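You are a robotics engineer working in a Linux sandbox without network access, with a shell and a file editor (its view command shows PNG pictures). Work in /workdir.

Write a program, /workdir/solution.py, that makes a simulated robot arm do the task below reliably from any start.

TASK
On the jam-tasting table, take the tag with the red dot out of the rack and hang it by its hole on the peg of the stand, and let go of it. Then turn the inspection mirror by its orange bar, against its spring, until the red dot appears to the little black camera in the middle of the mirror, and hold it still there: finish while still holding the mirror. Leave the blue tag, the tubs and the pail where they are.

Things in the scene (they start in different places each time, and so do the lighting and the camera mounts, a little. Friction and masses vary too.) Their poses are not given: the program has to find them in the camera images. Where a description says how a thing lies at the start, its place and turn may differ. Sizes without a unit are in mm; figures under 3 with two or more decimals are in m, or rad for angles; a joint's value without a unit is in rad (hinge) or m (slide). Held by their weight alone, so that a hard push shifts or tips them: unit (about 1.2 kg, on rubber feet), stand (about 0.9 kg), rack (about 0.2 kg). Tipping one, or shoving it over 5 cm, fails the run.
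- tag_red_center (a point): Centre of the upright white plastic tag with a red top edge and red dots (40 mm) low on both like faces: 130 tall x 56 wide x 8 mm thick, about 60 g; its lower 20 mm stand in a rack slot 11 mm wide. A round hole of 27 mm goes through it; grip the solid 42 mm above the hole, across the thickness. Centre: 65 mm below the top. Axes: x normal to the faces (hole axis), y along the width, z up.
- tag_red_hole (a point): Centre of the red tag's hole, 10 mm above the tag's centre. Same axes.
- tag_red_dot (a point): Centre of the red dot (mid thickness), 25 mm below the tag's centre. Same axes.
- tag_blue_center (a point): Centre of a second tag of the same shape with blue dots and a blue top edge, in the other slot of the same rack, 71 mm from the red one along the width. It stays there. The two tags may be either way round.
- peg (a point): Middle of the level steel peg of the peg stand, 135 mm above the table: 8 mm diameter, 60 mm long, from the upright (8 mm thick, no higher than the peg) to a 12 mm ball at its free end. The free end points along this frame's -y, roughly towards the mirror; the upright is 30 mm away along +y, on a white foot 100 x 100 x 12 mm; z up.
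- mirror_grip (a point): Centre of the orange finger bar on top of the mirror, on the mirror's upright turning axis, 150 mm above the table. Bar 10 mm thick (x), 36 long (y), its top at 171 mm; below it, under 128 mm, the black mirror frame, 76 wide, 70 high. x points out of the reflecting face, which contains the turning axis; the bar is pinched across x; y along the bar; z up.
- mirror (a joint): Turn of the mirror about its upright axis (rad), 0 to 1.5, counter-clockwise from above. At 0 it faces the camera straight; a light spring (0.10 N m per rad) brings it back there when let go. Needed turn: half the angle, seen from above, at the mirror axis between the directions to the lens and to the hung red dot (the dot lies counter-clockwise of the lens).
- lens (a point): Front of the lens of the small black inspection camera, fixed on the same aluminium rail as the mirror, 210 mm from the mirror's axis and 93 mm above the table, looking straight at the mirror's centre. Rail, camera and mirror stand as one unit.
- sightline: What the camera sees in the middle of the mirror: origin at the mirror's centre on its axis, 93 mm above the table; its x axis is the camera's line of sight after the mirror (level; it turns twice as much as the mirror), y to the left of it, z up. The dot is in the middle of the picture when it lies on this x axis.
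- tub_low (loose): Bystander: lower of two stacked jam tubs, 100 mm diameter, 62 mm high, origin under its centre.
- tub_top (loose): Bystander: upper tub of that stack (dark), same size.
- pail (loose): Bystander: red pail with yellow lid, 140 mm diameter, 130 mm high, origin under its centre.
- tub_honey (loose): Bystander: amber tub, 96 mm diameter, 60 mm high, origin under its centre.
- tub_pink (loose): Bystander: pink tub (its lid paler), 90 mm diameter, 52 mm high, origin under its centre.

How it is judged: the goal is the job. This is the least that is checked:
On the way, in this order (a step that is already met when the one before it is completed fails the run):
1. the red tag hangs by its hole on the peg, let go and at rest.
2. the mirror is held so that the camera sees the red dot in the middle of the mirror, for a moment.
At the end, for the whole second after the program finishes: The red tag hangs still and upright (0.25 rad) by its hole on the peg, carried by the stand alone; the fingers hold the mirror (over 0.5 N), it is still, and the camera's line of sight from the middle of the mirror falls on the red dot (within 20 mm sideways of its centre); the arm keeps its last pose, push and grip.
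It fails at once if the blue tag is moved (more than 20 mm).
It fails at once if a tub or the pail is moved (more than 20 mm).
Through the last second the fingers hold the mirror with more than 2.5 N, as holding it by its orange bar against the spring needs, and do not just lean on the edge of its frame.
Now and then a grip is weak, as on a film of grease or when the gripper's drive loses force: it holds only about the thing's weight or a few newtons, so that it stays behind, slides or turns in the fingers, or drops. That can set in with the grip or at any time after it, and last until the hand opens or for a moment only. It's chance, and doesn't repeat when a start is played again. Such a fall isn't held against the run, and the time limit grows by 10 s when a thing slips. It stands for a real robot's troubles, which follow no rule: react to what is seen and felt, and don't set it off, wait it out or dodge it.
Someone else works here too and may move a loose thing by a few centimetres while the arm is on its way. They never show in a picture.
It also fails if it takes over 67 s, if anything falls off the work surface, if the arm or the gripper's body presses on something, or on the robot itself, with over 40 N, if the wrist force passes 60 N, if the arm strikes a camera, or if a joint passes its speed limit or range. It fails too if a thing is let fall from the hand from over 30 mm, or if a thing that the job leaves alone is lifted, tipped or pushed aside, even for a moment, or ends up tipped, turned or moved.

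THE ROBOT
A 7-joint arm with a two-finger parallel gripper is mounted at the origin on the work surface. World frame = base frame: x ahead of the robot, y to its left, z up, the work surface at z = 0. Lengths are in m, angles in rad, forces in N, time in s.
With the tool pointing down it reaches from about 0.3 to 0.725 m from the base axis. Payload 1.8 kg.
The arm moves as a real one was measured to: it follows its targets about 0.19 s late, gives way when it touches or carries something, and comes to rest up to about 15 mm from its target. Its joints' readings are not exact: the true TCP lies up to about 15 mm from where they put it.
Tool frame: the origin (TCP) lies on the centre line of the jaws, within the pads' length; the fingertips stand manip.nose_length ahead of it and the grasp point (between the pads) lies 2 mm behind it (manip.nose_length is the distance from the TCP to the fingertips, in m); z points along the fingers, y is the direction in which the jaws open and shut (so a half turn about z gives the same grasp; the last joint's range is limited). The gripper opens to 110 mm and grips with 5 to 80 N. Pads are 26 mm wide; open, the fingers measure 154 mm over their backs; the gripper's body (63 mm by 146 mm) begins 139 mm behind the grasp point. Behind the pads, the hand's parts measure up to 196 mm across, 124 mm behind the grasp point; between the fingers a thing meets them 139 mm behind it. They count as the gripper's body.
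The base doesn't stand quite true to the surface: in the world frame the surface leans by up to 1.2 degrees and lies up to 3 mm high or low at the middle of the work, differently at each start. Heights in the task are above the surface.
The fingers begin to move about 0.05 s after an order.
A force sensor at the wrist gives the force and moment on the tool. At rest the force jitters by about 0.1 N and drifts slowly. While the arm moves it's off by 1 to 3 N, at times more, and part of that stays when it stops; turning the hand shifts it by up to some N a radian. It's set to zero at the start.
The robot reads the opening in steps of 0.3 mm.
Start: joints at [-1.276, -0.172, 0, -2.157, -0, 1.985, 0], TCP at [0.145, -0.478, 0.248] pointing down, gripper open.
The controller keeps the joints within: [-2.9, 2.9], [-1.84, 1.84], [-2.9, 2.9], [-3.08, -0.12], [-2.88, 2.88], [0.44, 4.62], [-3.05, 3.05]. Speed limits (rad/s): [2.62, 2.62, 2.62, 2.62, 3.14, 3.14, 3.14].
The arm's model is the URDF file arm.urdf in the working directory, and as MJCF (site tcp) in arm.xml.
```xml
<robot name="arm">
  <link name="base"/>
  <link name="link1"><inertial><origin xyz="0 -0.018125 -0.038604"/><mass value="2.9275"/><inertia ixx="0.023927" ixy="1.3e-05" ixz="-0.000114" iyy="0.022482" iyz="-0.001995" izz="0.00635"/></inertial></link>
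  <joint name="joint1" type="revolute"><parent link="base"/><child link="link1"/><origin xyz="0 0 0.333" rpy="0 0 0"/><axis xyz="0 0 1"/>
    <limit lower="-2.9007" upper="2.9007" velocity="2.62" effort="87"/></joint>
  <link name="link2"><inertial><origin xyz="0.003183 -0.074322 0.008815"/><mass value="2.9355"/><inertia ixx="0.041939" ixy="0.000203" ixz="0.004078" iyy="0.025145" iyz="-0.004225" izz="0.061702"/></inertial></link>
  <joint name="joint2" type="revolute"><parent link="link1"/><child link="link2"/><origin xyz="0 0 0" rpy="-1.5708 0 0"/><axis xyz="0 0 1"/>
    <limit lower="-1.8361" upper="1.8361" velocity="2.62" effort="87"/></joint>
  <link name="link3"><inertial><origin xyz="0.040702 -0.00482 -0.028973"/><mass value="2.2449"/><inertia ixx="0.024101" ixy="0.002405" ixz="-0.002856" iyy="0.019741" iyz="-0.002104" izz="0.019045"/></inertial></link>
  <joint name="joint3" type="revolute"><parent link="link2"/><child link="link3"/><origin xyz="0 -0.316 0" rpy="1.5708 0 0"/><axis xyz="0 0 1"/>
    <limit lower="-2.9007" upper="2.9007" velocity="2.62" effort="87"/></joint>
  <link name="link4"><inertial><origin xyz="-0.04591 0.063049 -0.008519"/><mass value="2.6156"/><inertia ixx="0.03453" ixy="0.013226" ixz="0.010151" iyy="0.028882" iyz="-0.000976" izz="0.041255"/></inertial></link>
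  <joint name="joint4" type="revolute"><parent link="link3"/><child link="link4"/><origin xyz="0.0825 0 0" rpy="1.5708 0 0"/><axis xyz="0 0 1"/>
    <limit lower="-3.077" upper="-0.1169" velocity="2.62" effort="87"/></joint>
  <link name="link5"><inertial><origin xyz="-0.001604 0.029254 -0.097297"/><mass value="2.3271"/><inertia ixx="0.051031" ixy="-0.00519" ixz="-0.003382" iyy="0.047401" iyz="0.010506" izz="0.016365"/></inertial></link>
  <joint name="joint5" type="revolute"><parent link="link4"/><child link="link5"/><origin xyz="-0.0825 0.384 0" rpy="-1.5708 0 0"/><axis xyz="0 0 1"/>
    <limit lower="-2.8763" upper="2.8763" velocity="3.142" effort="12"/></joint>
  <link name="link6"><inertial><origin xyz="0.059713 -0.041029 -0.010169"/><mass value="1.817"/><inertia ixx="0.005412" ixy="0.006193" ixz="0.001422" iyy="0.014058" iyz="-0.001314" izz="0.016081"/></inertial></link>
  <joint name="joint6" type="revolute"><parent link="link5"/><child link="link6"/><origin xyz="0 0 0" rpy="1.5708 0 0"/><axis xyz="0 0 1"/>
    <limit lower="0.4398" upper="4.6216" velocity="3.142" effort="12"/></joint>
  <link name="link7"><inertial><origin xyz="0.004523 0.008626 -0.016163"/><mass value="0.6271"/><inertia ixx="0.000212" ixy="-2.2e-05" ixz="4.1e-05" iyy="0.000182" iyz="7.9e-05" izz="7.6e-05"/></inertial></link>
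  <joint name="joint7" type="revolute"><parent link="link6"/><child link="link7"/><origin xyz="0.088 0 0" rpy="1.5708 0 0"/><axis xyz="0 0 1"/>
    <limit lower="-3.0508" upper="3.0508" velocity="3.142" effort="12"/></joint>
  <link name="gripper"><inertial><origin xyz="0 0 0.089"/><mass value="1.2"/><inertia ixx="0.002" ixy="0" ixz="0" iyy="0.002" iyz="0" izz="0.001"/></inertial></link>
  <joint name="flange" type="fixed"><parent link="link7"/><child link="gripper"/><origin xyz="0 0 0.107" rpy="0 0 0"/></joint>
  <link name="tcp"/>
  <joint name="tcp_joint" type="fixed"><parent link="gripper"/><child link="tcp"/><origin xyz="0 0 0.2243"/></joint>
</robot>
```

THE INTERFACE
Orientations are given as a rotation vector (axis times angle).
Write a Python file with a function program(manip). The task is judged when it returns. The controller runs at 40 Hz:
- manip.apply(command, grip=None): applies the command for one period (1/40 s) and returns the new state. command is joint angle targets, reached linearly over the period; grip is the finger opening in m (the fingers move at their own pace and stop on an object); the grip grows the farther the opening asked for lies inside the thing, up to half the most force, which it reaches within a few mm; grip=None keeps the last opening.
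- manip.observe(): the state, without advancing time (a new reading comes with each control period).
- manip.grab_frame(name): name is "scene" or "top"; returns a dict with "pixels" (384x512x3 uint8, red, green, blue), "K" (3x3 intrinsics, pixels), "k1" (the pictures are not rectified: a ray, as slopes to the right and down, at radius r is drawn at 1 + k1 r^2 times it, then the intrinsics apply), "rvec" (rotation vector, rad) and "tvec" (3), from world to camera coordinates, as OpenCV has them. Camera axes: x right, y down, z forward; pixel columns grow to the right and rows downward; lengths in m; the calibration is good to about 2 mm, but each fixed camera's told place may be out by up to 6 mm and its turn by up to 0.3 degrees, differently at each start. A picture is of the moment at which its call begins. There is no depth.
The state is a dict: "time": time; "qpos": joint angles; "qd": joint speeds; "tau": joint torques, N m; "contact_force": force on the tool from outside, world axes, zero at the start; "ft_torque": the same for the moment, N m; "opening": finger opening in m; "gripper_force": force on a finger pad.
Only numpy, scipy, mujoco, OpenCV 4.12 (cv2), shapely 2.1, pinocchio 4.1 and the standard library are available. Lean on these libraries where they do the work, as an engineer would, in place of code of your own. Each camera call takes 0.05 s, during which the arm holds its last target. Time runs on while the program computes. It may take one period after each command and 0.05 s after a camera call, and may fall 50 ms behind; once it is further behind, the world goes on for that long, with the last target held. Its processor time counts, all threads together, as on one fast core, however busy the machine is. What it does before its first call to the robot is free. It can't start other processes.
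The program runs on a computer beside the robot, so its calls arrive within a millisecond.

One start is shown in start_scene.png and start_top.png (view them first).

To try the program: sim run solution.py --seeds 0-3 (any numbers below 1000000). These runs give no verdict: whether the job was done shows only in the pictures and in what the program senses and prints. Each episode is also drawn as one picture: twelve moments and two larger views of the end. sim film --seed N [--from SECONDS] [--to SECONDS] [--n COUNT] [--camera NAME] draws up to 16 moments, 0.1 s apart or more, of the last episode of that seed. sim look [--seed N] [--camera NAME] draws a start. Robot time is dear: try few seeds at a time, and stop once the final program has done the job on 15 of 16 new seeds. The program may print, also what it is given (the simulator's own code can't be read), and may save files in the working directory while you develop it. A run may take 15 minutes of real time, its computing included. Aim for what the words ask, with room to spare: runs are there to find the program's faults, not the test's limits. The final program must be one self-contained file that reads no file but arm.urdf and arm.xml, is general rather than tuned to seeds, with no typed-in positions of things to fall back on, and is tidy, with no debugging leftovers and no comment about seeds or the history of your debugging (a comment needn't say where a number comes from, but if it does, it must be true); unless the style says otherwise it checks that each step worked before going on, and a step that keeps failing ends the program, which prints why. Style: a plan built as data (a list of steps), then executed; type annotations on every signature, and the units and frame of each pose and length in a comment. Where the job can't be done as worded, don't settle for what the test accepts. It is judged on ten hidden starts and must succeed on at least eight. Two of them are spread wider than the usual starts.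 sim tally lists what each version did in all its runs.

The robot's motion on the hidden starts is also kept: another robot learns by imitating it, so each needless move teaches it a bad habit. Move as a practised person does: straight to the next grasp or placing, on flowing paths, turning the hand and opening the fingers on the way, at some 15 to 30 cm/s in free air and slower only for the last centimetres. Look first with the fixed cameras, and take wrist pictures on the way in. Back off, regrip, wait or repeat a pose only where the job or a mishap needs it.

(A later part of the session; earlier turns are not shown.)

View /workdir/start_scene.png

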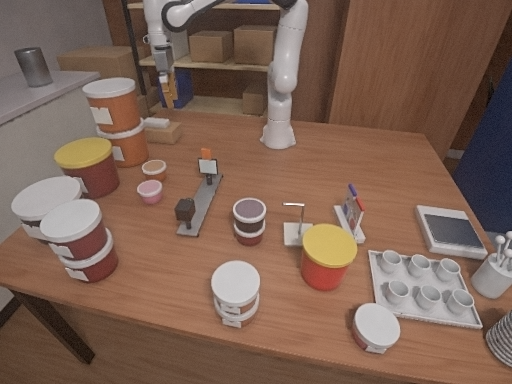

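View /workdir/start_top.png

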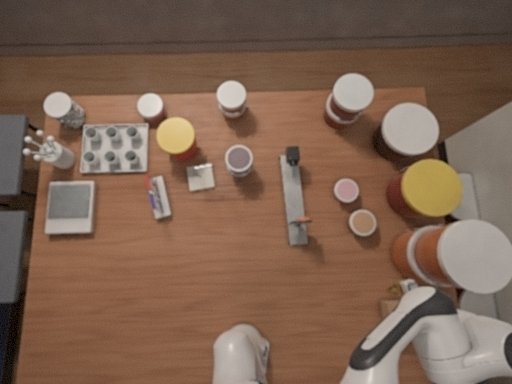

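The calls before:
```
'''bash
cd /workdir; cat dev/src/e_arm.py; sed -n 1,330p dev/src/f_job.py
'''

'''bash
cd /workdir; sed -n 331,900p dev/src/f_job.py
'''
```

```text


# --------------------------------------------------------------------------- the arm

PERIOD = 0.025  # s
DELAY = 0.105  # s from a command to its effect on the joints' torques
# The arm's own springs, dampers and friction, identified from its joint torques.
JOINT_SPRING = np.diag([40.0, 30, 50, 25, 35, 25, 10])  # N m/rad
JOINT_DAMPER = np.diag([4.0, 6, 5, 5, 3, 2, 1])  # N m s/rad
TOOL_SPRING = np.diag([350.0] * 3 + [13.0] * 3)  # N/m, N m/rad
TOOL_DAMPER = np.diag([32.0] * 3 + [1.75] * 3)  # N s/m, N m s/rad
FRICTION = np.array([0.8, 0.05, 0.6, 0.05, 0.85, 0.55, 0.4])  # N m
LOAD_LOSS = 0.035  # share of the gravity torque lost to friction, and as much to sag
JOINT_LOW = np.array([-2.9, -1.84, -2.9, -3.08, -2.88, 0.44, -3.05]) + 0.05  # rad
JOINT_HIGH = np.array([2.9, 1.84, 2.9, -0.12, 2.88, 4.62, 3.05]) - 0.05
NEAREST_PASS = 0.34  # m from the base axis, in the middle of a long stroke


def hand_pose(aim: Array) -> Array:
    """TCP pose of an aim: x, y, z (m, world frame), heading of the tool's x axis, tilt
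    about the jaws' axis and roll about the tool's x axis (rad; 0, 0 points down)."""
    return (pose(aim[:3], (0, 0, aim[3])) @ pose(turn=(0, aim[4], 0))
            @ pose(turn=(np.pi + aim[5], 0, 0)))


def aim_of(frame: Array, near_heading: float) -> Array:
    """The aim of a TCP pose, with its heading within half a turn of a given one."""
    turn = frame[:3, :3]
    return np.array([*frame[:3, 3], near_heading + wrap(heading(turn[:, 0]) - near_heading),
                     -np.arcsin(turn[2, 0]), np.arctan2(-turn[2, 1], -turn[2, 2])])


@dataclass
class Stroke:
    """A change of aim with a smooth start, a steady middle and a smooth end."""
    change: Array
    start: float  # s
    span: float  # s
    ramp: float  # s
    bow: Array  # sideways swing of the aim at half way

    def done(self, now: float) -> Array:
        """The part of the change made by a time (s)."""
        share = self.share(now)
        return self.change * share + self.bow * 4 * share * (1 - share)

    def share(self, now: float) -> float:
        def rise(t: float) -> float:
            if t >= self.ramp:
                return t - self.ramp / 2
            return max(t, 0) / 2 - np.sin(np.pi * max(t, 0) / self.ramp) * self.ramp / (2 * np.pi)
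        steady = self.span - self.ramp
        return (rise(now - self.start) - rise(now - self.start - steady)) / steady


class Arm:
    """Follows the sum of overlapping strokes."""

    def __init__(self, manip: Any, world: World) -> None:
        self.manip, self.world, self.kinematics = manip, world, world.kinematics
        self.state = manip.observe()
        self.planned = np.array(self.state["qpos"])  # rad, as the joints should read
        self.offsets = np.zeros(7)  # rad: the world's joint offsets, eased in
        self.effort = np.zeros(7)  # N m, integral action
        self.origin = aim_of(self.kinematics.tcp(self.planned), 0.0)
        self.strokes: list[Stroke] = []
        self.grip = float(self.state["opening"])
        self.yielding = False  # in contact: correct the hand's turn, but not its place

    @property
    def now(self) -> float:
        return float(self.state["time"])

    @property
    def goal(self) -> Array:
        return self.origin + sum(s.change for s in self.strokes)

    def hand(self) -> Array:
        """Estimated true TCP pose."""
        return self.world.pose("hand", self.state["qpos"])

    def miss(self) -> Array:
        """Shift (m) and turn (rad) from the hand to its goal, world axes."""
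        return difference(hand_pose(self.goal), self.hand())

    def aim(self, when: float) -> Array:
        return self.origin + sum(s.done(when) for s in self.strokes)

    def head_for(self, goal: Array, speed: float, turn_speed: float = 1.2) -> float:
        """Add a stroke (m/s, rad/s), bowed if it passes near the base. Returns its span (s)."""
        change, bow = goal - self.goal, np.zeros(6)
        steady = max(np.linalg.norm(change[:3]) / speed, np.abs(change[3:]).max() / turn_speed)
        ramp = float(np.clip(np.sqrt(steady * 0.45), 0.2, 0.45))
        span = max(steady, ramp) + ramp
        middle = (goal - change / 2)[:2]
        if np.hypot(*change[:2]) > 0.3:
            bow[:2] = middle * max(NEAREST_PASS / np.hypot(*middle) - 1, 0)
        self.strokes.append(Stroke(change, self.now + DELAY, span, ramp, bow))
        return span

    def joint_travel(self, way: list[Array]) -> float:
        """Joint motion (rad) needed to follow a row of aims; infinite if the arm can't."""
        joints, total = self.planned, 0.0
        for start, end in itertools.pairwise(way):
            span = max(np.linalg.norm((end - start)[:3]) / 0.27, np.abs(end - start)[3:].max() / 1.2, 0.4)
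            for aim in np.linspace(start, end, 9)[1:]:
                last, joints = joints, self.kinematics.solve(hand_pose(aim), joints, 4)
                tcp = self.kinematics.tcp(joints)
                folded = joints[5] < 0.95 or np.hypot(*carry(tcp, (0, 0, -0.33))[:2]) < 0.27
                if (folded or np.abs(difference(hand_pose(aim), tcp)).max() > 0.002
                        or np.abs(joints - last).max() > 1.9 * span / 8
                        or (joints < JOINT_LOW + 0.05).any() or (joints > JOINT_HIGH - 0.05).any()):
                    return np.inf
                total += np.abs(joints - last).sum()
        return total

    def halt(self) -> None:
        """Drop all strokes and come to rest just ahead."""
        here = self.aim(self.now + DELAY)
        rate = (self.aim(self.now + DELAY + PERIOD) - here) / PERIOD
        self.origin = here - rate * 0.1
        self.strokes = [Stroke(rate * 0.2, self.now + DELAY - 0.2, 0.4, 0.2, np.zeros(6))]

    def step(self, hold: float = 0.0) -> None:
        """Run one control period; hold (s) is how long its target will then stay in force."""
        self.state = self.manip.observe()
        while self.strokes and self.strokes[0].start + self.strokes[0].span < self.now:
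            self.origin = self.origin + self.strokes.pop(0).change
        if not self.yielding:
            self.offsets += 0.15 * (self.world.mean[AT["joints"]] - self.offsets)
        lead = self.now + DELAY + hold / 2
        path, joints = [], self.planned + self.offsets
        for when in (self.now, lead - 2 * PERIOD, lead, lead + 2 * PERIOD):
            joints = self.kinematics.solve(hand_pose(self.aim(when)), joints, 2)
            path.append(joints - self.offsets)
        self.planned, before, target, after = path
        speed = (after - before) / (4 * PERIOD)
        speeding = (after - 2 * target + before) / (2 * PERIOD) ** 2

        jac = self.kinematics.jacobian(target)
        spring = JOINT_SPRING + jac.T @ TOOL_SPRING @ jac
        damper = JOINT_DAMPER + jac.T @ TOOL_DAMPER @ jac
        error = self.planned - self.state["qpos"]
        if self.yielding:
            error = np.append(np.zeros(6), jac[5] @ error / jac[5, 6])
        self.effort += 2.0 * (PERIOD + hold) * spring @ np.clip(error, -0.006, 0.006)
        self.effort = np.clip(self.effort, -3.0, 3.0)
        inertia, gravity = self.kinematics.dynamics(target)
        friction = (FRICTION + LOAD_LOSS * np.abs(gravity)) * np.tanh((speed + 4 * error) / 0.008)
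        torque = (0.85 * inertia @ speeding + damper @ speed + 0.85 * friction
                  + LOAD_LOSS * gravity + self.effort)
        command = target + 0.4 * np.clip(error, -0.03, 0.03) + np.linalg.solve(spring, torque)
        self.state = self.manip.apply(np.clip(command, JOINT_LOW, JOINT_HIGH), self.grip)


# --------------------------------------------------------------------------- the job

FREE_SPEED, NEAR_SPEED, FINE_SPEED = 0.27, 0.17, 0.07  # m/s
SLICE = 0.012  # s of picture work started in each control period
TRAVEL_HEIGHT = 0.23  # m above the table: the fingertips clear the bar and the hung tag
CLEAR_HEIGHT = 0.163  # m above the table: a carried tag clears everything in its way
TAG_OPENING = (0.034, 0.073)  # m: opening for the tag's thickness, and for its width
TAG_SIZE = np.array([0.008, 0.056, 0.13])  # m, along the tag's axes
TAG_GRIP = np.array([0.0, 0.0, 0.049])  # m, tag frame: where the TCP holds the upright tag
PAD_CORNER = np.array([0.013, 0.0, 0.017])  # m, tool frame: a corner of the fingertips
HOLE = np.array([0.0, 0.0, 0.01])  # m, tag frame
DOT = np.array([0.0, 0.0, -0.025])  # m, tag frame
BAR_THICKNESS, BAR_OPENING = 0.01, 0.036  # m
BAR_GRIP = np.array([0.0, 0.0, 0.154])  # m, unit frame: where the TCP holds the bar
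BAR_TURN = -0.014  # rad: the bar is gripped leaning lightly on the mirror's end stop
STOP_STIFFNESS = 13.0  # N m/rad, measured through the gripped bar
PEG_HEIGHT = 0.135  # m, stand frame
BEFORE_PEG, ON_PEG = -0.084, -0.034  # m along the stand's y: the tag's middle plane
HANG_DROP = 0.0095  # m from the peg's axis down to the centre of a hanging tag's hole
FIRM_GRIP = 15.0  # N on a pad
PAD_STIFFNESS = 18000.0  # N/m: pad force per loss of opening, as the pads squash
GRIP_STIFFNESS = 12200.0  # N/m: pad force per opening asked for inside the thing
SLIP_LIMIT = 0.005  # m: a greater shift of the hole in the fingers must be measured
STILL_SWING = 0.012  # rad: range of tilt within which the hung tag counts as at rest
ALL_ROUND = np.arange(-np.pi, np.pi, 0.1)  # rad


class Trouble(Exception):
    """A step didn't work."""


class Hopeless(Trouble):
    """Trying again wouldn't help."""


class Pilot:
    """Moves the arm and keeps the world up to date at the same time."""

    def __init__(self, manip: Any) -> None:
        self.world = World(Kinematics())
        self.arm = Arm(manip, self.world)
        self.cameras = Cameras(manip)
        self.work: Work | None = None  # picture work running beside the motion
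        self.routine: Callable[[], Work] | None = None  # picture work to repeat
        self.interval, self.routine_at = 0.0, -1.0  # s
        self.forces: deque[Array] = deque(maxlen=8)  # N, world axes
        self.twists: deque[float] = deque(maxlen=8)  # N m about the vertical
        self.slips: deque[float] = deque(maxlen=3)  # m: the latest hints of a slip
        self.hand_seen = False

    # ---- time

    def tick(self) -> None:
        """One control period, with a slice of the picture work."""
        self.arm.step()
        self.forces.append(np.array(self.arm.state["contact_force"]))
        self.twists.append(float(self.arm.state["ft_torque"][2]))
        if self.work is None and self.routine and self.arm.now >= self.routine_at + self.interval:
            self.work, self.routine_at = self.routine(), self.arm.now
        until = time.thread_time() + SLICE
        while self.work is not None and time.thread_time() < until:
            if next(self.work, "done") == "done":
                self.work = None

    def watch(self, routine: Callable[[], Work], interval: float) -> None:
        """Repeat some picture work at an interval (s) from now on."""
        self.routine, self.interval = routine, interval

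    def stop_watching(self) -> None:
        self.work = self.routine = None

    def finish(self, work: Work) -> Any:
        """Run picture work to its end while the arm goes on; returns its result."""
        self.stop_watching()
        while True:
            until = time.thread_time() + SLICE
            try:
                while time.thread_time() < until:
                    next(work)
            except StopIteration as end:
                return end.value
            self.tick()

    def wait(self, done: Callable[[], bool], limit: float) -> bool:
        """Go on until a condition holds, for at most a time (s). Says whether it held."""
        until = self.arm.now + limit
        while not done():
            if self.arm.now >= until:
                return False
            self.tick()
        return True

    # ---- moving

    def move(self, goal: Callable[[], Array], speed: float, overlap: float = 0.0,
             guards: Sequence[Callable[[], None]] = (), within: float | None = None) -> None:
        """Stroke to an aim at a speed (m/s), following its estimate as pictures come in.
        Returns `overlap` (s) before the end, so that the next stroke blends in; or, if
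        `within` (m) is given, when the hand is that near. Guards raise Trouble."""
        arm = self.arm
        end = arm.now + arm.head_for(goal(), speed) - overlap
        while arm.now < end or (within and arm.now < end + 0.4
                                and np.linalg.norm(arm.miss()[:3]) > within):
            self.tick()
            for guard in guards:
                guard()
            change = np.abs(goal() - arm.goal)
            if change[:3].max() > 0.0003 or change[3:].max() > 0.001:
                span = arm.head_for(goal(), NEAR_SPEED)
                if change[:3].max() > 0.008:
                    end = max(end, arm.now + span - overlap / 2)

    def height(self, aim: Array) -> float:
        """Height (m) of an aim above the table."""
        return float(carry(inverse(self.world.pose("table")), aim[:3])[2])

    def level(self, aim: Array, height: float) -> Array:
        """The aim moved up or down to a height (m) above the table."""
        rise = self.world.pose("table")[:3, 2] * (height - self.height(aim))
        return aim + np.r_[rise, 0, 0, 0]

    def rise(self, height: float, speed: float, overlap: float,
             guards: Sequence[Callable[[], None]] = ()) -> None:
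        """Go straight up to a height (m) above the table, if below it."""
        top = self.level(self.arm.goal, height)
        if self.height(self.arm.goal) < height - 0.005:
            self.move(lambda: top, speed, overlap, guards)

    def force(self, count: int = 4) -> Array:
        """Wrist force (N, world axes), averaged over the last periods."""
        return np.mean(list(self.forces)[-count:], axis=0)

    def no_bump(self, limit: float, axes: Array) -> Callable[[], None]:
        """Guard against a change of force (N) along any of some world directions."""
        before = self.force(8)

        def guard() -> None:
            if (axes @ (self.force() - before)).max() > limit:
                raise Trouble("it ran into something")
        return guard

    def stays_put(self, body: str) -> Callable[[], None]:
        """Guard against a thing being moved while the hand closes in on it."""
        before = self.world.pose(body)

        def guard() -> None:
            change = difference(self.world.pose(body), before)
            if np.linalg.norm(change[:3]) > 0.008 or abs(change[5]) > 0.1:
                raise Trouble(f"the {body} was moved")
        return guard

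    def thickness(self) -> float:
        """Thickness (m) of what is between the pads."""
        return self.arm.state["opening"] + self.arm.state["gripper_force"] / PAD_STIFFNESS

    def close(self, thickness: float) -> None:
        """Grip a thing of a thickness (m), slowly over the last millimetres."""
        arm = self.arm
        for arm.grip in thickness + np.linspace(0.011, -0.002, 10):
            self.tick()
        arm.yielding, arm.grip = True, 0.0
        self.wait(lambda: arm.state["gripper_force"] > 2 * FIRM_GRIP, 0.3)

    def open(self, opening: float) -> None:
        """Let go, to an opening (m)."""
        self.arm.grip = opening
        self.wait(lambda: self.arm.state["opening"] > opening - 0.008, 1.0)
        self.arm.yielding = False

    # ---- looking

    def snap(self, name: str) -> Picture:
        self.arm.step(hold=2 * PERIOD)
        return self.cameras.take(name)

    def refine(self, picture: Picture, body: str, shrinks: Sequence[int]) -> Work:
        """Update the world from one view if the drawing fits it; says whether it did."""
        trial = self.world.copy()
        score, = yield from trial.fit([(picture, body)], shrinks)
        if score > POOR_MATCH:
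            self.world.adopt(trial)
        return score > POOR_MATCH

    def keep_track(self, scene: Picture, body: str) -> Work:
        """Find a thing again if it's no longer where it was."""
        world = self.world
        match = world.match(scene, body)
        yield
        if match is None or match.explained > GOOD_MATCH:
            return
        pictures = [scene, self.snap("top")]
        place = world.mean[AT[body]]
        turns = np.zeros(1) if body in ROUND_THINGS else np.arange(-0.6, 0.61, 0.1)
        trial, _ = yield from world.locate(pictures, body, place, (0.09, 0.09), place[2] + turns)
        if trial is world:
            return
        parts = [body] + ["tag"] * (world.tag_parent == body) + ["mirror"] * (body == "unit")
        scores = yield from trial.fit([(p, part) for p in pictures for part in parts], (2, 1, 1, 1))
        if scores[0] > max(match.explained + 0.04, POOR_MATCH):
            world.adopt(trial)

    def see_held_tag(self, scene: Picture) -> Work:
        """Refine the held tag's pose, and note how far its hole seems to have slipped.
        Seen edge on, that is only a hint, so the slip is not taken over here."""
        loose = self.world.copy()
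        loose.allow_slip(scene.joints, 0.012, 0.03)
        score, = yield from loose.fit([(scene, "tag")], (2, 2, 1, 1))
        holes = [carry(w.pose("tag", scene.joints), HOLE) for w in (loose, self.world)]
        self.slips.append(np.linalg.norm(holes[0] - holes[1]) if score > POOR_MATCH else np.inf)
        if self.slips[-1] < SLIP_LIMIT:
            yield from self.refine(scene, "tag", (1, 1))

    def measure_held_tag(self, scene: Picture) -> Work:
        """Find anew how the tag sits in the fingers, from a picture that shows its face.
        Says whether it was found."""
        world = self.world
        down = -self.arm.hand()[2, :3] * (1, 0, 1)  # tool frame, between the pads
        trials = []
        for slide, turn in itertools.product(np.arange(-0.008, 0.033, 0.008), np.arange(-0.75, 0.76, 0.15)):
            trial = world.copy()
            trial.seat_tag("hand", pose(down * slide, (0, turn, 0)) @ world.tag_seat,
                           np.repeat((0.001, 0.005), 3))
            trials.append((trial.redness(scene), trial))
            yield
        best, best_score = None, POOR_MATCH
        for _, trial in sorted(trials, key=lambda t: -t[0])[:4]:
            trial.allow_slip(scene.joints, 0.01, 0.15)
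            score, = yield from trial.fit([(scene, "tag")], (2, 2, 2, 1, 1, 1))
            if score > best_score:
                best, best_score = trial, score
        if best is not None:
            world.adopt(best)
        return best is not None

    def look(self, bodies: Sequence[str], wrist: bool = False) -> Work:
        """One round of looking: at things that may have been moved, and at the hand.
        Returns the scene picture."""
        scene = self.snap("scene")
        for body in bodies:
            if body in self.world.known:
                yield from self.keep_track(scene, body)
        self.world.loosen("joints", [0.0004] * 7)
        shrinks = (2, 1, 1) if self.hand_seen else (4, 4, 4, 2, 2, 1, 1)
        self.hand_seen |= yield from self.refine(scene, "hand", shrinks)
        if self.world.tag_parent == "hand":
            yield from self.see_held_tag(scene)
        if wrist and self.hand_seen:
            yield from self.refine(self.snap("top"), "wrist", (2, 2, 1, 1))
        return scene


# A TCP pose in the tag frame, the tag's facing at the peg (rad, stand frame), and the
# hand's headings (rad) where it takes the tag and at the peg.
Regrasp = tuple[Array, float, float, float]
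UP = np.array([[0.0, 0.0, 1.0]])


class Job(Pilot):
    """The actions, checks and recoveries that the plan is made of."""

    def __init__(self, manip: Any) -> None:
        super().__init__(manip)
        self.across = 0  # the tag's axis that the jaws close along
        self.facing = np.pi / 2  # rad: heading of the tag's x axis in the stand frame
        self.grasp = np.eye(4)  # the TCP's pose in the tag frame
        self.bar_side = -np.pi / 2  # rad: heading of the tool in the mirror frame
        self.nudge = np.zeros(3)  # m, stand frame: shift of the aim after a missed peg
        self.misses = 0
        self.grasp_known = True  # false once the tag may have slipped in the fingers
        self.hangable = True  # whether this grasp can stand the tag up at the peg
        self.peg_heading = 0.0  # rad: roughly the hand's heading at the peg
        self.spot = np.eye(4)  # where a fallen tag is laid for a better grasp
        self.regrasp: Regrasp | None = None
        self.tag_in_rack = self.tag_lies = self.tag_hangs = False  # as last seen
        self.tilts: deque[Array] = deque(maxlen=3)  # rad: the hung tag's latest tilts
        self.free_force = np.zeros(3)  # N, world axes: the reading before the bar is touched

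    # ---- where things go

    def tag_at_peg(self, along: float, drop: float = 0.0) -> Array:
        """Pose, in the stand frame, of the upright tag with its hole on the peg's line,
        at a distance along y and a drop below it (m)."""
        return pose(np.array([0, along, PEG_HEIGHT - drop]) - HOLE, (0, 0, self.facing))

    def tag_in_hand(self) -> Array:
        """Pose of the tag in the tool frame."""
        return inverse(self.arm.hand()) @ self.world.pose("tag", self.arm.state["qpos"])

    def holding_tag(self) -> bool:
        return 0.6 * TAG_SIZE[self.across] < self.thickness() < TAG_SIZE[self.across] + 0.004

    def peg_aim(self, along: float, drop: float = 0.0) -> Array:
        """Aim that brings the held tag to the peg's line (m, as for `tag_at_peg`)."""
        tag = self.world.pose("stand") @ pose(self.nudge) @ self.tag_at_peg(along, drop)
        return aim_of(tag @ inverse(self.tag_in_hand()), self.peg_heading)

    def standoff(self) -> float:
        """Where along the stand's y (m) to come down: well before the ball, but clear of
        the tubs and the pail."""
        stand = inverse(self.world.pose("stand"))
        along = BEFORE_PEG
        for body, radius in (("tubs", 0.05), ("pail", 0.07)):
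            if body in self.world.known:
                x, y, _ = (stand @ self.world.pose(body))[:3, 3]
                aside = max(abs(x) - TAG_SIZE[1] / 2, 0)
                if y < along and aside < radius + 0.012:
                    along = max(along, y + np.sqrt((radius + 0.012) ** 2 - aside ** 2))
        return min(along, BEFORE_PEG + 0.009)

    def carry_height(self) -> float:
        """Height (m) of the TCP above the table at which the held tag clears everything."""
        corners = carry(self.tag_in_hand(), SOLIDS["tag"][0].corners)
        return CLEAR_HEIGHT + np.linalg.norm(corners, axis=1).max()

    def dot_in_unit(self) -> Array:
        """The hung dot (m) in the unit frame, whose x points from the mirror to the lens."""
        return carry(inverse(self.world.pose("unit")) @ self.world.pose("tag"), DOT)

    def bar_aim(self, turn: float) -> Array:
        """Aim that holds the bar with the mirror at a turn (rad)."""
        unit = self.world.pose("unit")
        hand = unit @ pose(BAR_GRIP, (0, 0, turn + self.bar_side)) @ pose(turn=(np.pi, 0, 0))
        return aim_of(hand, heading(unit[:3, 0]) + turn + self.bar_side)

    def mirror_turn(self) -> float:
        """The mirror's present turn (rad)."""
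        mirror = self.world.pose("mirror", self.arm.state["qpos"])
        return heading(self.world.pose("unit")[:3, :3].T @ mirror[:3, 0])
```

```text

    def turn_left(self) -> float:
        """How much farther (rad) the held mirror has to turn."""
        return heading(self.dot_in_unit()) % (2 * np.pi) / 2 - self.mirror_turn()

    # ---- actions

    def survey(self) -> None:
        """Find everything; the estimates are refined while the arm sets off."""
        world = self.world
        pictures = [self.cameras.take(name) for name in ("scene", "top")]
        for picture in pictures:
            world.learn_wood(picture)
        for body in (*ROUND_THINGS, "unit", "rack", "stand"):
            headings = np.zeros(1) if body in ROUND_THINGS else ALL_ROUND
            if body == "stand":
                headings = world.mean[AT["unit"]][2] + np.arange(-1.0, 1.01, 0.1)
            trial, score = self.finish(world.locate(pictures, body, WORK_MIDDLE, (0.42, 0.55), headings))
            if score > POOR_MATCH:
                world.adopt(trial)
        world.known.add("tag")
        self.tag_in_rack = max(map(world.redness, pictures)) > RED_ENOUGH
        self.work = world.fit([(p, body) for p in pictures for body in
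                               ("rack", "tag", "stand", "unit", "mirror")], (2, 2, 1, 1, 1))

    def choose_grasp(self) -> float:
        """Set the grasp for the tag as it stands or lies; returns the hand's heading (rad)."""
        tag = self.world.pose("tag")
        if self.world.tag_parent == "table":
            return self.choose_flat_grasp()
        side = np.pi / 2 * np.sign(np.cos(heading(tag[:3, 1]) - self.world.mean[AT["stand"]][2]))
        self.across, self.grasp = 0, pose(TAG_GRIP, (0, 0, side)) @ pose(turn=(np.pi, 0, 0))
        self.hangable = True
        self.facing, self.peg_heading = -side, self.world.mean[AT["stand"]][2]
        return aim_of(tag @ self.grasp, self.peg_heading)[3]

    def fits(self, hand: Array) -> bool:
        """Whether the hand, open for the tag's width, can come straight down to a pose."""
        world = self.world
        pieces = world.solids("hand", TAG_OPENING[1]) + HAND_BULK
        skin = carry(hand, np.vstack([np.linspace(a, b, 7) for piece in pieces
                                      for a, b in itertools.combinations(piece.corners, 2)]))
        swept = np.vstack([np.c_[skin + (0, 0, lift), np.ones(len(skin))] for lift in (0, 0.04, 0.09)])
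        for body in world.known - {"hand", "wrist", "tag"}:
            for piece in SOLIDS[body]:
                top = piece.corners[:, 2].max()
                room = (piece.planes @ inverse(world.pose(body)) @ swept.T).max(0).min()
                if top > 0.001 and room < (0.004 if top > 0.013 else -0.0005):
                    return False
        return True

    def width_grasps(self, tag: Array, leans: Sequence[float], alongs: Sequence[float]
                     ) -> Iterator[Array]:
        """TCP poses, in the frame of a lying tag, that fit across its width; leaning (rad)
        over its top end, at distances (m) from its centre."""
        for lean, along, lift in itertools.product(leans, alongs, (0.0005, 0.003)):
            corner = pose((lift - TAG_SIZE[0] / 2, 0, along), (0, -np.pi / 2 - lean, 0))
            grasp = corner @ pose(-PAD_CORNER * (np.sign(lean), 1, 1))
            if self.fits(tag @ grasp):
                yield from (grasp, grasp @ pose(turn=(0, 0, np.pi)))

    def way_with(self, grasp: Array, start: Array, end: Array) -> tuple[float, float, float]:
        """For taking the tag from one pose to another: the joint motion (rad, infinite if
        the arm can't) and the hand's headings (rad) at both."""
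        pick = aim_of(start @ grasp, heading(start[:3, 3]))
        put = aim_of(end @ grasp, heading(end[:3, 3]))
        way = [self.arm.goal, self.level(pick, TRAVEL_HEIGHT), pick,
               self.level(pick, 0.27), self.level(put, 0.27), put]
        return self.arm.joint_travel(way), pick[3], put[3]

    def hanging_grasp(self, tag: Array) -> Regrasp | None:
        """A grasp of a lying tag that can stand it up at the peg, if there is one."""
        for grasp in self.width_grasps(tag, (0.75, 0.55), (0.025, 0.045)):
            options = []
            for facing in (-np.pi / 2, np.pi / 2):
                hung = pose(np.array([0, BEFORE_PEG, PEG_HEIGHT]) - HOLE, (0, 0, facing))
                options.append((*self.way_with(grasp, tag, self.world.pose("stand") @ hung), facing))
            travel, start, end, facing = min(options)
            if np.isfinite(travel):
                return grasp, facing, start, end
        return None

    def open_spot(self) -> tuple[Array, Regrasp]:
        """Pose for laying the tag down, far from the things, and the hanging grasp there."""
        world = self.world
        things = np.vstack([carry(world.pose(body), piece.corners)[:, :2] for body in
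                            world.known - {"hand", "wrist", "tag"} for piece in SOLIDS[body]])
        bearings = np.linspace(heading(world.pose("unit")[:3, 3]), heading(world.pose("rack")[:3, 3]), 9)
        spots = [radius * np.array([np.cos(b), np.sin(b)]) for radius in (0.36, 0.42, 0.48)
                 for b in bearings[2:]]
        for spot in sorted(spots, key=lambda s: -np.hypot(*(things - s).T).min())[:3]:
            for turn in (np.pi / 2, -np.pi / 2, 2.1, -2.1, 1.0, -1.0):
                tag = world.pose("table") @ lying_flat((*spot, heading(spot) + turn))
                regrasp = self.hanging_grasp(tag)
                if regrasp is not None:
                    return tag, regrasp
        raise Hopeless("there is no room to regrip the fallen tag")

    def choose_flat_grasp(self) -> float:
        """Set the grasp for a fallen tag. In a tight place it's one that only gets it out."""
        tag = self.world.pose("tag")
        as_laid = np.abs(difference(tag, self.spot) / np.repeat((0.01, 0.1), 3)).max() < 1
        direct = self.regrasp if as_laid else self.hanging_grasp(tag)
        self.across, self.hangable = 1, direct is not None
        if direct is not None:
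            self.grasp, self.facing, start, self.peg_heading = direct
            return start
        self.spot, self.regrasp = self.open_spot()
        for grasp in self.width_grasps(tag, (0, 0.3, -0.3, 0.6, -0.6), (0, 0.02, -0.02, 0.04, -0.04, 0.055, -0.055)):
            travel, start, self.peg_heading = self.way_with(grasp, tag, self.spot)
            if np.isfinite(travel) and self.fits(self.spot @ grasp):
                self.grasp = grasp
                return start
        raise Hopeless("the fallen tag lies where the hand can't take it")

    def reach_tag(self) -> None:
        arm, world = self.arm, self.world
        near = self.choose_grasp()
        holder = "rack" if world.tag_parent == "rack" else "tag"
        watched = ["rack"] * (holder == "rack")

        def grasp() -> Array:
            return aim_of(world.pose("tag") @ self.grasp, near)

        arm.grip = TAG_OPENING[self.across]
        self.watch(lambda: self.look(watched, wrist=True), 0.5)
        self.move(lambda: self.level(grasp(), TRAVEL_HEIGHT), FREE_SPEED, overlap=0.45)
        self.watch(lambda: self.look(watched), 0.25)
        guards = [self.stays_put(holder), self.no_bump(7.0, UP)]
        if holder == "rack":
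            self.move(grasp, NEAR_SPEED, guards=guards, within=0.002)
        else:
            self.move(lambda: grasp() + (0, 0, 0.025, 0, 0, 0), NEAR_SPEED, 0.1, guards)
            self.move(grasp, FINE_SPEED, guards=guards, within=0.002)

    def grip_tag(self) -> None:
        self.stop_watching()
        self.close(TAG_SIZE[self.across])
        self.world.hand_tag_over(self.arm.state["qpos"], self.across)
        self.slips.clear()
        self.grasp_known, self.nudge = True, np.zeros(3)

    def lay_tag_down(self) -> None:
        """Lift a fallen tag out of a tight place and lay it in the open."""
        arm, world, held = self.arm, self.world, [self.tag_is_held]
        down = aim_of(self.spot @ inverse(self.tag_in_hand()), self.peg_heading)
        arm.yielding = False
        self.rise(TRAVEL_HEIGHT, NEAR_SPEED, 0.3, held)
        self.move(lambda: self.level(down, TRAVEL_HEIGHT), FREE_SPEED, 0.4, held)
        self.move(lambda: down + (0, 0, 0.002, 0, 0, 0), NEAR_SPEED, 0.0, held, within=0.002)
        self.open(TAG_OPENING[1])
        world.seat_tag("table", inverse(world.pose("table")) @ self.spot,
                       (0.0003, 0.004, 0.004, 0.05, 0.003, 0.003))
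        self.rise(0.12, NEAR_SPEED, 0.3)
        self.tag_lies = self.finish(self.refine(self.snap("scene"), "tag", (2, 2, 1, 1)))
        self.rise(TRAVEL_HEIGHT - 0.03, NEAR_SPEED, 0.3)

    def show_tag(self) -> None:
        """Turn the tag's face towards the scene camera and measure how it's held."""
        arm, held = self.arm, [self.tag_is_held]
        self.rise(self.carry_height() + 0.015, NEAR_SPEED, 0.2, held)
        scene = self.snap("scene")
        tag = self.world.pose("tag", scene.joints)
        ray = inverse(self.world.camera(scene, "scene"))[:3, 3] - tag[:3, 3]
        off_edge = wrap(heading(tag[:3, 1]) - heading(ray), np.pi)
        shown = arm.goal + (0, 0, 0, np.copysign(max(0.8 - abs(off_edge), 0), off_edge), 0, 0)
        if self.across == 1:  # a grip across the width slips in a way that shows edge on
            shown = arm.goal
        self.move(lambda: shown, NEAR_SPEED, -0.05, held)
        scene = self.snap("scene")
        self.finish(self.refine(scene, "hand", (2, 1, 1)))
        self.grasp_known = self.finish(self.measure_held_tag(scene))
        self.slips.clear()

    def carry_tag(self) -> None:
        arm, held = self.arm, [self.tag_is_held, self.tag_sits_tight]
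        self.rise(self.height(arm.goal) + 0.02 * arm.yielding, 1.5 * FINE_SPEED, 0.3, held)
        arm.yielding = False
        self.watch(lambda: self.look(["stand", *ROUND_THINGS], wrist=True), 0.45)
        self.rise(self.carry_height(), FREE_SPEED, 0.35, held)
        self.move(lambda: self.level(self.peg_aim(self.standoff()), self.carry_height()),
                  FREE_SPEED, 0.35, held)
        self.watch(lambda: self.look(["stand", "tubs"]), 0.25)
        self.move(lambda: self.peg_aim(self.standoff()), NEAR_SPEED, 0.1,
                  held + [self.stays_put("stand"), self.no_bump(5.0, UP)], within=0.0025)

    def thread_tag(self) -> None:
        against = -self.world.pose("stand")[None, :3, 1]
        guards = [self.tag_is_held, self.stays_put("stand"), self.no_bump(2.0, against)]
        self.watch(lambda: self.look(["stand"]), 0.35)
        self.move(lambda: self.peg_aim(ON_PEG), FINE_SPEED, 0.3, guards)
        self.stop_watching()
        self.move(lambda: self.peg_aim(ON_PEG, HANG_DROP), FINE_SPEED / 2, -0.05, guards, within=0.002)

    def let_go_of_tag(self) -> None:
        """Ease the grip off, so that the pads damp the tag while it settles on the peg."""
        arm = self.arm
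        arm.grip = TAG_SIZE[self.across] - 3.0 / GRIP_STIFFNESS
        self.wait(lambda: arm.state["gripper_force"] < 8.0, 0.15)
        for _ in range(22):
            arm.grip += (0.14 * arm.state["gripper_force"] + 0.008) / GRIP_STIFFNESS
            self.tick()
        self.open(TAG_OPENING[self.across])
        self.hang_tag_in(self.world)
        end = arm.now + arm.head_for(self.level(arm.goal, TRAVEL_HEIGHT + 0.005), NEAR_SPEED) - 0.35
        self.wait(lambda: arm.now >= end - 0.15, 2.0)
        self.finish(self.see_hung_tag(self.snap("scene")))
        self.wait(lambda: arm.now >= end, 2.0)

    def hang_tag_in(self, world: World) -> None:
        world.seat_tag("stand", self.tag_at_peg(ON_PEG, HANG_DROP),
                       (0.008, 0.001, 0.001, 0.05, 0.05, 0.1))

    def see_hung_tag(self, scene: Picture) -> Work:
        """See whether the tag hangs upright on the peg, and note its tilt."""
        yield from self.keep_track(scene, "stand")
        trial = self.world.copy()
        self.hang_tag_in(trial)
        score, = yield from trial.fit([(scene, "tag")], (2, 2, 1, 1, 1))
        shift, tilt = trial.mean[AT["tag"]][:3], trial.mean[AT["tag"]][3:5]
        self.tag_hangs = bool(score > POOR_MATCH and np.abs(shift[1:]).max() < 0.006
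                              and np.hypot(*tilt) < 0.2)
        if self.tag_hangs:
            self.world.seat_tag("stand", trial.tag_seat @ pose(shift, trial.mean[AT["tag"]][3:]), PRIOR["tag"])
            self.tilts.append(tilt)

    def reach_bar(self) -> None:
        arm, unit = self.arm, self.world.pose("unit")
        last_joint = heading(unit[:3, 3]) - heading(unit[:3, 0]) - 0.35
        self.bar_side = min((-np.pi / 2, np.pi / 2), key=lambda side: abs(last_joint - side))

        def look_at_tag_too() -> Work:
            yield from self.see_hung_tag((yield from self.look(["unit"])))

        arm.grip = BAR_OPENING
        self.watch(lambda: self.look(["unit"], wrist=True), 0.45)
        self.move(lambda: self.level(self.bar_aim(BAR_TURN), TRAVEL_HEIGHT), FREE_SPEED, overlap=0.35)
        self.watch(look_at_tag_too, 0.22)
        self.move(lambda: self.bar_aim(BAR_TURN), NEAR_SPEED,
                  guards=[self.stays_put("unit"), self.no_bump(7.0, UP)], within=0.002)

    def grip_bar(self) -> None:
        """Grip the bar. The end stop's push on the hand tells the mirror's true zero."""
        world = self.world
        self.routine = None
        self.free_force, free_twist = self.force(4), np.mean(self.twists)
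        self.close(BAR_THICKNESS)
        self.wait(lambda: False, 3 * PERIOD)
        self.stop_watching()
        world.mirror_held, world.mean[AT["mirror"]] = True, 0
        felt = (free_twist - np.mean(list(self.twists)[-3:])) / STOP_STIFFNESS
        seen = self.mirror_turn()
        if self.arm.state["gripper_force"] > FIRM_GRIP:
            world.mean[AT["mirror"]] = 0.8 * (felt - seen) if felt < -0.002 else max(-seen, 0)

    def let_tag_settle(self) -> None:
        """Wait, only if the tag was still seen swinging."""
        self.watch(lambda: self.see_hung_tag(self.snap("scene")), 0.22)
        self.wait(lambda: self.swing() < STILL_SWING, 12.0)
        self.stop_watching()

    def swing(self) -> float:
        """Range (rad) of the hung tag's tilt over the last three pictures."""
        return np.ptp(self.tilts, axis=0).max() if len(self.tilts) == 3 else np.inf

    def give_way(self) -> None:
        """Let the hand drift with the force from the mirror's axis, so the unit stays put."""
        push = self.force() - self.free_force
        self.arm.origin[:3] += 0.004 * PERIOD * (push - np.clip(push, -1.5, 1.5))

    def turn_hand(self, angle: float, guards: Sequence[Callable[[], None]]) -> None:
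        """Turn the held mirror by an angle (rad), to rest."""
        arm = self.arm
        miss = difference(hand_pose(arm.goal), arm.kinematics.tcp(arm.state["qpos"] + arm.offsets))
        end = arm.now + DELAY + arm.head_for(arm.goal + (0, 0, 0, angle - miss[5], 0, 0),
                                             NEAR_SPEED, turn_speed=0.9)
        while arm.now < end or (arm.now < end + 0.6 and np.abs(arm.state["qd"]).max() > 0.01):
            self.tick()
            self.give_way()
            for guard in guards:
                guard()

    def turn_mirror(self) -> None:
        self.turn_hand(self.turn_left(), [self.bar_is_held])
        scene = self.snap("scene")
        self.finish(self.keep_track(scene, "unit"))
        self.finish(self.see_hung_tag(scene))
        if abs(self.turn_left()) > 0.006:
            self.turn_hand(self.turn_left(), [self.bar_is_held])

    # ---- checks

    def all_found(self) -> None:
        missing = {"unit", "rack", "stand"} - self.world.known
        if missing:
            raise Trouble(f"not found in the pictures: {', '.join(sorted(missing))}")
        if not self.tag_in_rack:
            raise Trouble("the red tag isn't seen in the rack")

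    def hand_arrived(self) -> None:
        if not self.hand_seen:
            raise Trouble("the hand wasn't found in the pictures")
        if np.linalg.norm(self.arm.miss()[:3]) > 0.005:
            raise Trouble("the hand stopped short of its goal")

    def tag_is_held(self) -> None:
        if not self.holding_tag():
            raise Trouble("the tag isn't between the fingers")

    def tag_sits_tight(self) -> None:
        if len(self.slips) == 3 and np.median(self.slips) > SLIP_LIMIT:
            self.grasp_known = False
            raise Trouble("the tag seems to have slipped in the fingers")

    def grasp_is_known(self) -> None:
        if not self.grasp_known:
            raise Trouble("the tag isn't seen in the fingers")

    def tag_is_gripped(self) -> None:
        self.tag_is_held()
        if self.arm.state["gripper_force"] < FIRM_GRIP:
            raise Trouble("the grip on the tag is weak")

    def tag_is_laid(self) -> None:
        if not self.tag_lies:
            raise Trouble("the tag isn't seen where it was laid")

    def tag_is_hung(self) -> None:
        if not self.tag_hangs:
            raise Trouble("the tag isn't seen hanging on the peg")

    def tag_is_still(self) -> None:
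        self.tag_is_hung()
        if self.swing() > 2 * STILL_SWING:
            raise Trouble("the tag keeps swinging")

    def bar_is_held(self) -> None:
        if abs(self.thickness() - BAR_THICKNESS) > 0.003 or self.arm.state["gripper_force"] < FIRM_GRIP:
            raise Trouble("the fingers don't hold the bar firmly")

    def dot_is_centred(self) -> None:
        self.bar_is_held()
        self.tag_is_hung()
        aside = 2 * abs(self.turn_left()) * np.hypot(*self.dot_in_unit()[:2])
        if aside > 0.008:
            raise Trouble(f"the line of sight is {aside / MM:.0f} mm off the dot")

    # ---- recoveries: each returns the name of the step to go on from

    def look_again(self) -> str:
        return "survey the table"

    def back_off_tag(self) -> str:
        self.rise(TRAVEL_HEIGHT - 0.03, NEAR_SPEED, 0.2)
        return "reach the tag" if self.world.tag_parent == "rack" else self.recover_tag()

    def regrip_tag(self) -> str:
        """Open the hand; close it again at once if the tag still stands between the fingers."""
        self.open(TAG_OPENING[self.across])
        if self.finish(self.find_tag(fallen=False)) == "rack":
            miss = difference(self.world.pose("tag") @ self.grasp, self.arm.hand())
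            if np.linalg.norm(miss[:3]) < 0.006:
                return "grip the tag"
        return self.recover_tag()

    def carry_again(self) -> str:
        return "measure a slipped tag" if self.holding_tag() else self.recover_tag()

    def back_off_peg(self) -> str:
        """Draw the tag back, to measure the stand and the grasp again. After two misses,
        also shift the aim along the scene camera's ray, where the pictures are least sure."""
        arm, world = self.arm, self.world
        if not self.holding_tag():
            return self.recover_tag()
        stand = world.pose("stand")
        tag = (inverse(stand) @ world.pose("tag", arm.state["qpos"]))[:3, 3]
        back = arm.goal + np.r_[stand[:3, 1] * min(self.standoff() - tag[1], 0), 0, 0, 0]
        self.move(lambda: back, FINE_SPEED)
        scene = self.finish(self.look(["stand"], wrist=True))
        world.loosen("stand", (0.003, 0.003, 0.03))
        self.finish(self.refine(scene, "stand", (2, 1, 1, 1)))
        self.misses += 1
        ray = inverse(world.camera(scene, "scene") @ stand)[:3, 3] - tag
        self.nudge = ray * (1, 0, 1) / np.hypot(ray[0], ray[2]) * (0, 0, 0.006, -0.006)[self.misses % 4]
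        self.grasp_known = False
        return "measure a slipped tag"

    def recover_tag(self) -> str:
        """Lift the empty hand clear and look for the tag; if it has fallen, from both
        cameras, with the arm out of their way."""
        arm = self.arm
        self.open(TAG_OPENING[self.across])
        self.rise(TRAVEL_HEIGHT - 0.03, NEAR_SPEED, 0.1)
        parent = self.finish(self.find_tag(fallen=False))
        if parent is None:
            self.rise(TRAVEL_HEIGHT, NEAR_SPEED, 0.3)
            bearing = heading(arm.goal) - 0.75
            aside = np.array([0.36 * np.cos(bearing), 0.36 * np.sin(bearing), 0.26, bearing, 0, 0])
            self.move(lambda: aside, FREE_SPEED)
            parent = self.finish(self.find_tag(fallen=True))
        if parent is None:
            raise Trouble("the tag isn't seen in the rack, on the peg or lying on the table")
        self.tag_hangs = parent == "stand"
        return "reach the bar" if self.tag_hangs else "reach the tag"

    def find_tag(self, fallen: bool) -> Work:
        """Look in the rack, on the peg and, if asked, all over the table; returns what
        now carries the tag."""
        world = self.world
        pictures = [self.snap(name) for name in ("scene", "top")[:1 + fallen]]
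        world.known.discard("tag")
        world.seat_tag("table", np.eye(4), PRIOR["tag"])
        for body in world.known.intersection(("rack", "stand", *ROUND_THINGS)):
            yield from self.keep_track(pictures[0], body)
        trials = [world.copy(), world.copy()]
        trials[0].seat_tag("rack", TAG_IN_RACK, (0.002, 0.003, 0.001, 0.02, 0.06, 0.02))
        self.hang_tag_in(trials[1])
        if fallen:
            lying, score = yield from world.locate(pictures, "tag", WORK_MIDDLE, (0.36, 0.55), ALL_ROUND)
            trials += [lying] * (score > 0)
        best, best_score = None, GOOD_MATCH
        for trial in trials:
            trial.known.add("tag")
            scores = yield from trial.fit([(p, "tag") for p in pictures], (2, 2, 1, 1, 1))
            score = max(scores) if trial.tag_parent == "table" else scores[0]
            if score > best_score and max(map(trial.redness, pictures)) > RED_ENOUGH:
                best, best_score = trial, score
        if best is None:
            return None
        world.adopt(best)
        return world.tag_parent

    def recover_bar(self) -> str:
        """Bring the mirror back to rest and let go, ready to grip again."""
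        arm, world = self.arm, self.world
        if world.mirror_held and self.mirror_turn() > 0.05:
            self.turn_hand(-self.mirror_turn(), [])
        world.mirror_held, world.mean[AT["mirror"]] = False, 0
        self.open(BAR_OPENING)
        if not self.tag_hangs:
            return self.recover_tag()
        self.finish(self.look(["unit"]))
        if np.linalg.norm((self.bar_aim(BAR_TURN) - arm.goal)[:3]) < 0.006:
            self.move(lambda: self.bar_aim(BAR_TURN), FINE_SPEED, 0.1, within=0.002)
            return "grip the bar"
        self.rise(TRAVEL_HEIGHT - 0.015, NEAR_SPEED, 0.2)
        return "reach the bar"


# -------------------------------------------------------------------------- the plan

@dataclass(frozen=True)
class Step:
    name: str
    action: Callable[[Job], None]
    check: Callable[[Job], None]  # raises Trouble if the action didn't work
    recovery: Callable[[Job], str]  # returns the name of the step to go on from
    tries: int = 4
    needed: Callable[[Job], bool] = lambda job: True
    then: str | None = None  # the step that follows, if not the next one


PLAN = [
    Step("survey the table", Job.survey, Job.all_found, Job.look_again, tries=2),
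    Step("reach the tag", Job.reach_tag, Job.hand_arrived, Job.back_off_tag),
    Step("grip the tag", Job.grip_tag, Job.tag_is_gripped, Job.regrip_tag),
    Step("lay a fallen tag in the open", Job.lay_tag_down, Job.tag_is_laid, Job.recover_tag,
         needed=lambda job: not job.hangable, then="reach the tag"),
    Step("measure a slipped tag", Job.show_tag, Job.grasp_is_known, Job.carry_again,
         needed=lambda job: not job.grasp_known),
    Step("carry the tag to the peg", Job.carry_tag, Job.hand_arrived, Job.carry_again),
    Step("thread the tag", Job.thread_tag, Job.hand_arrived, Job.back_off_peg),
    Step("let go of the tag", Job.let_go_of_tag, Job.tag_is_hung, Job.recover_tag),
    Step("reach the bar", Job.reach_bar, Job.hand_arrived, Job.recover_bar),
    Step("grip the bar", Job.grip_bar, Job.bar_is_held, Job.recover_bar),
    Step("let the tag settle", Job.let_tag_settle, Job.tag_is_still, Job.recover_bar, tries=2),
    Step("turn the mirror", Job.turn_mirror, Job.dot_is_centred, Job.recover_bar),
]


def program(manip: Any) -> None:
    job = Job(manip)
    names = [step.name for step in PLAN]
    failures: Counter[str] = Counter()
    index = 0
    while index < len(PLAN):
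        step = PLAN[index]
        try:
            needed = step.needed(job)
            if needed:
                step.action(job)
                step.check(job)
            index = names.index(step.then) if needed and step.then else index + 1
        except Hopeless as end:
            print(f"Giving up: {end}")
            return
        except Trouble as trouble:
            print(f"{job.arm.now:.1f} s, {step.name}: {trouble}")
            job.arm.halt()
            job.stop_watching()
            failures[step.name] += 1
            try:
                if failures[step.name] >= step.tries:
                    raise Trouble(f"'{step.name}' failed {step.tries} times")
                index = names.index(step.recovery(job))
            except Trouble as last:
                print(f"Giving up: {last}")
                return
    print(f"Done at {job.arm.now:.1f} s: the tag hangs and the mirror is held on its dot")
```

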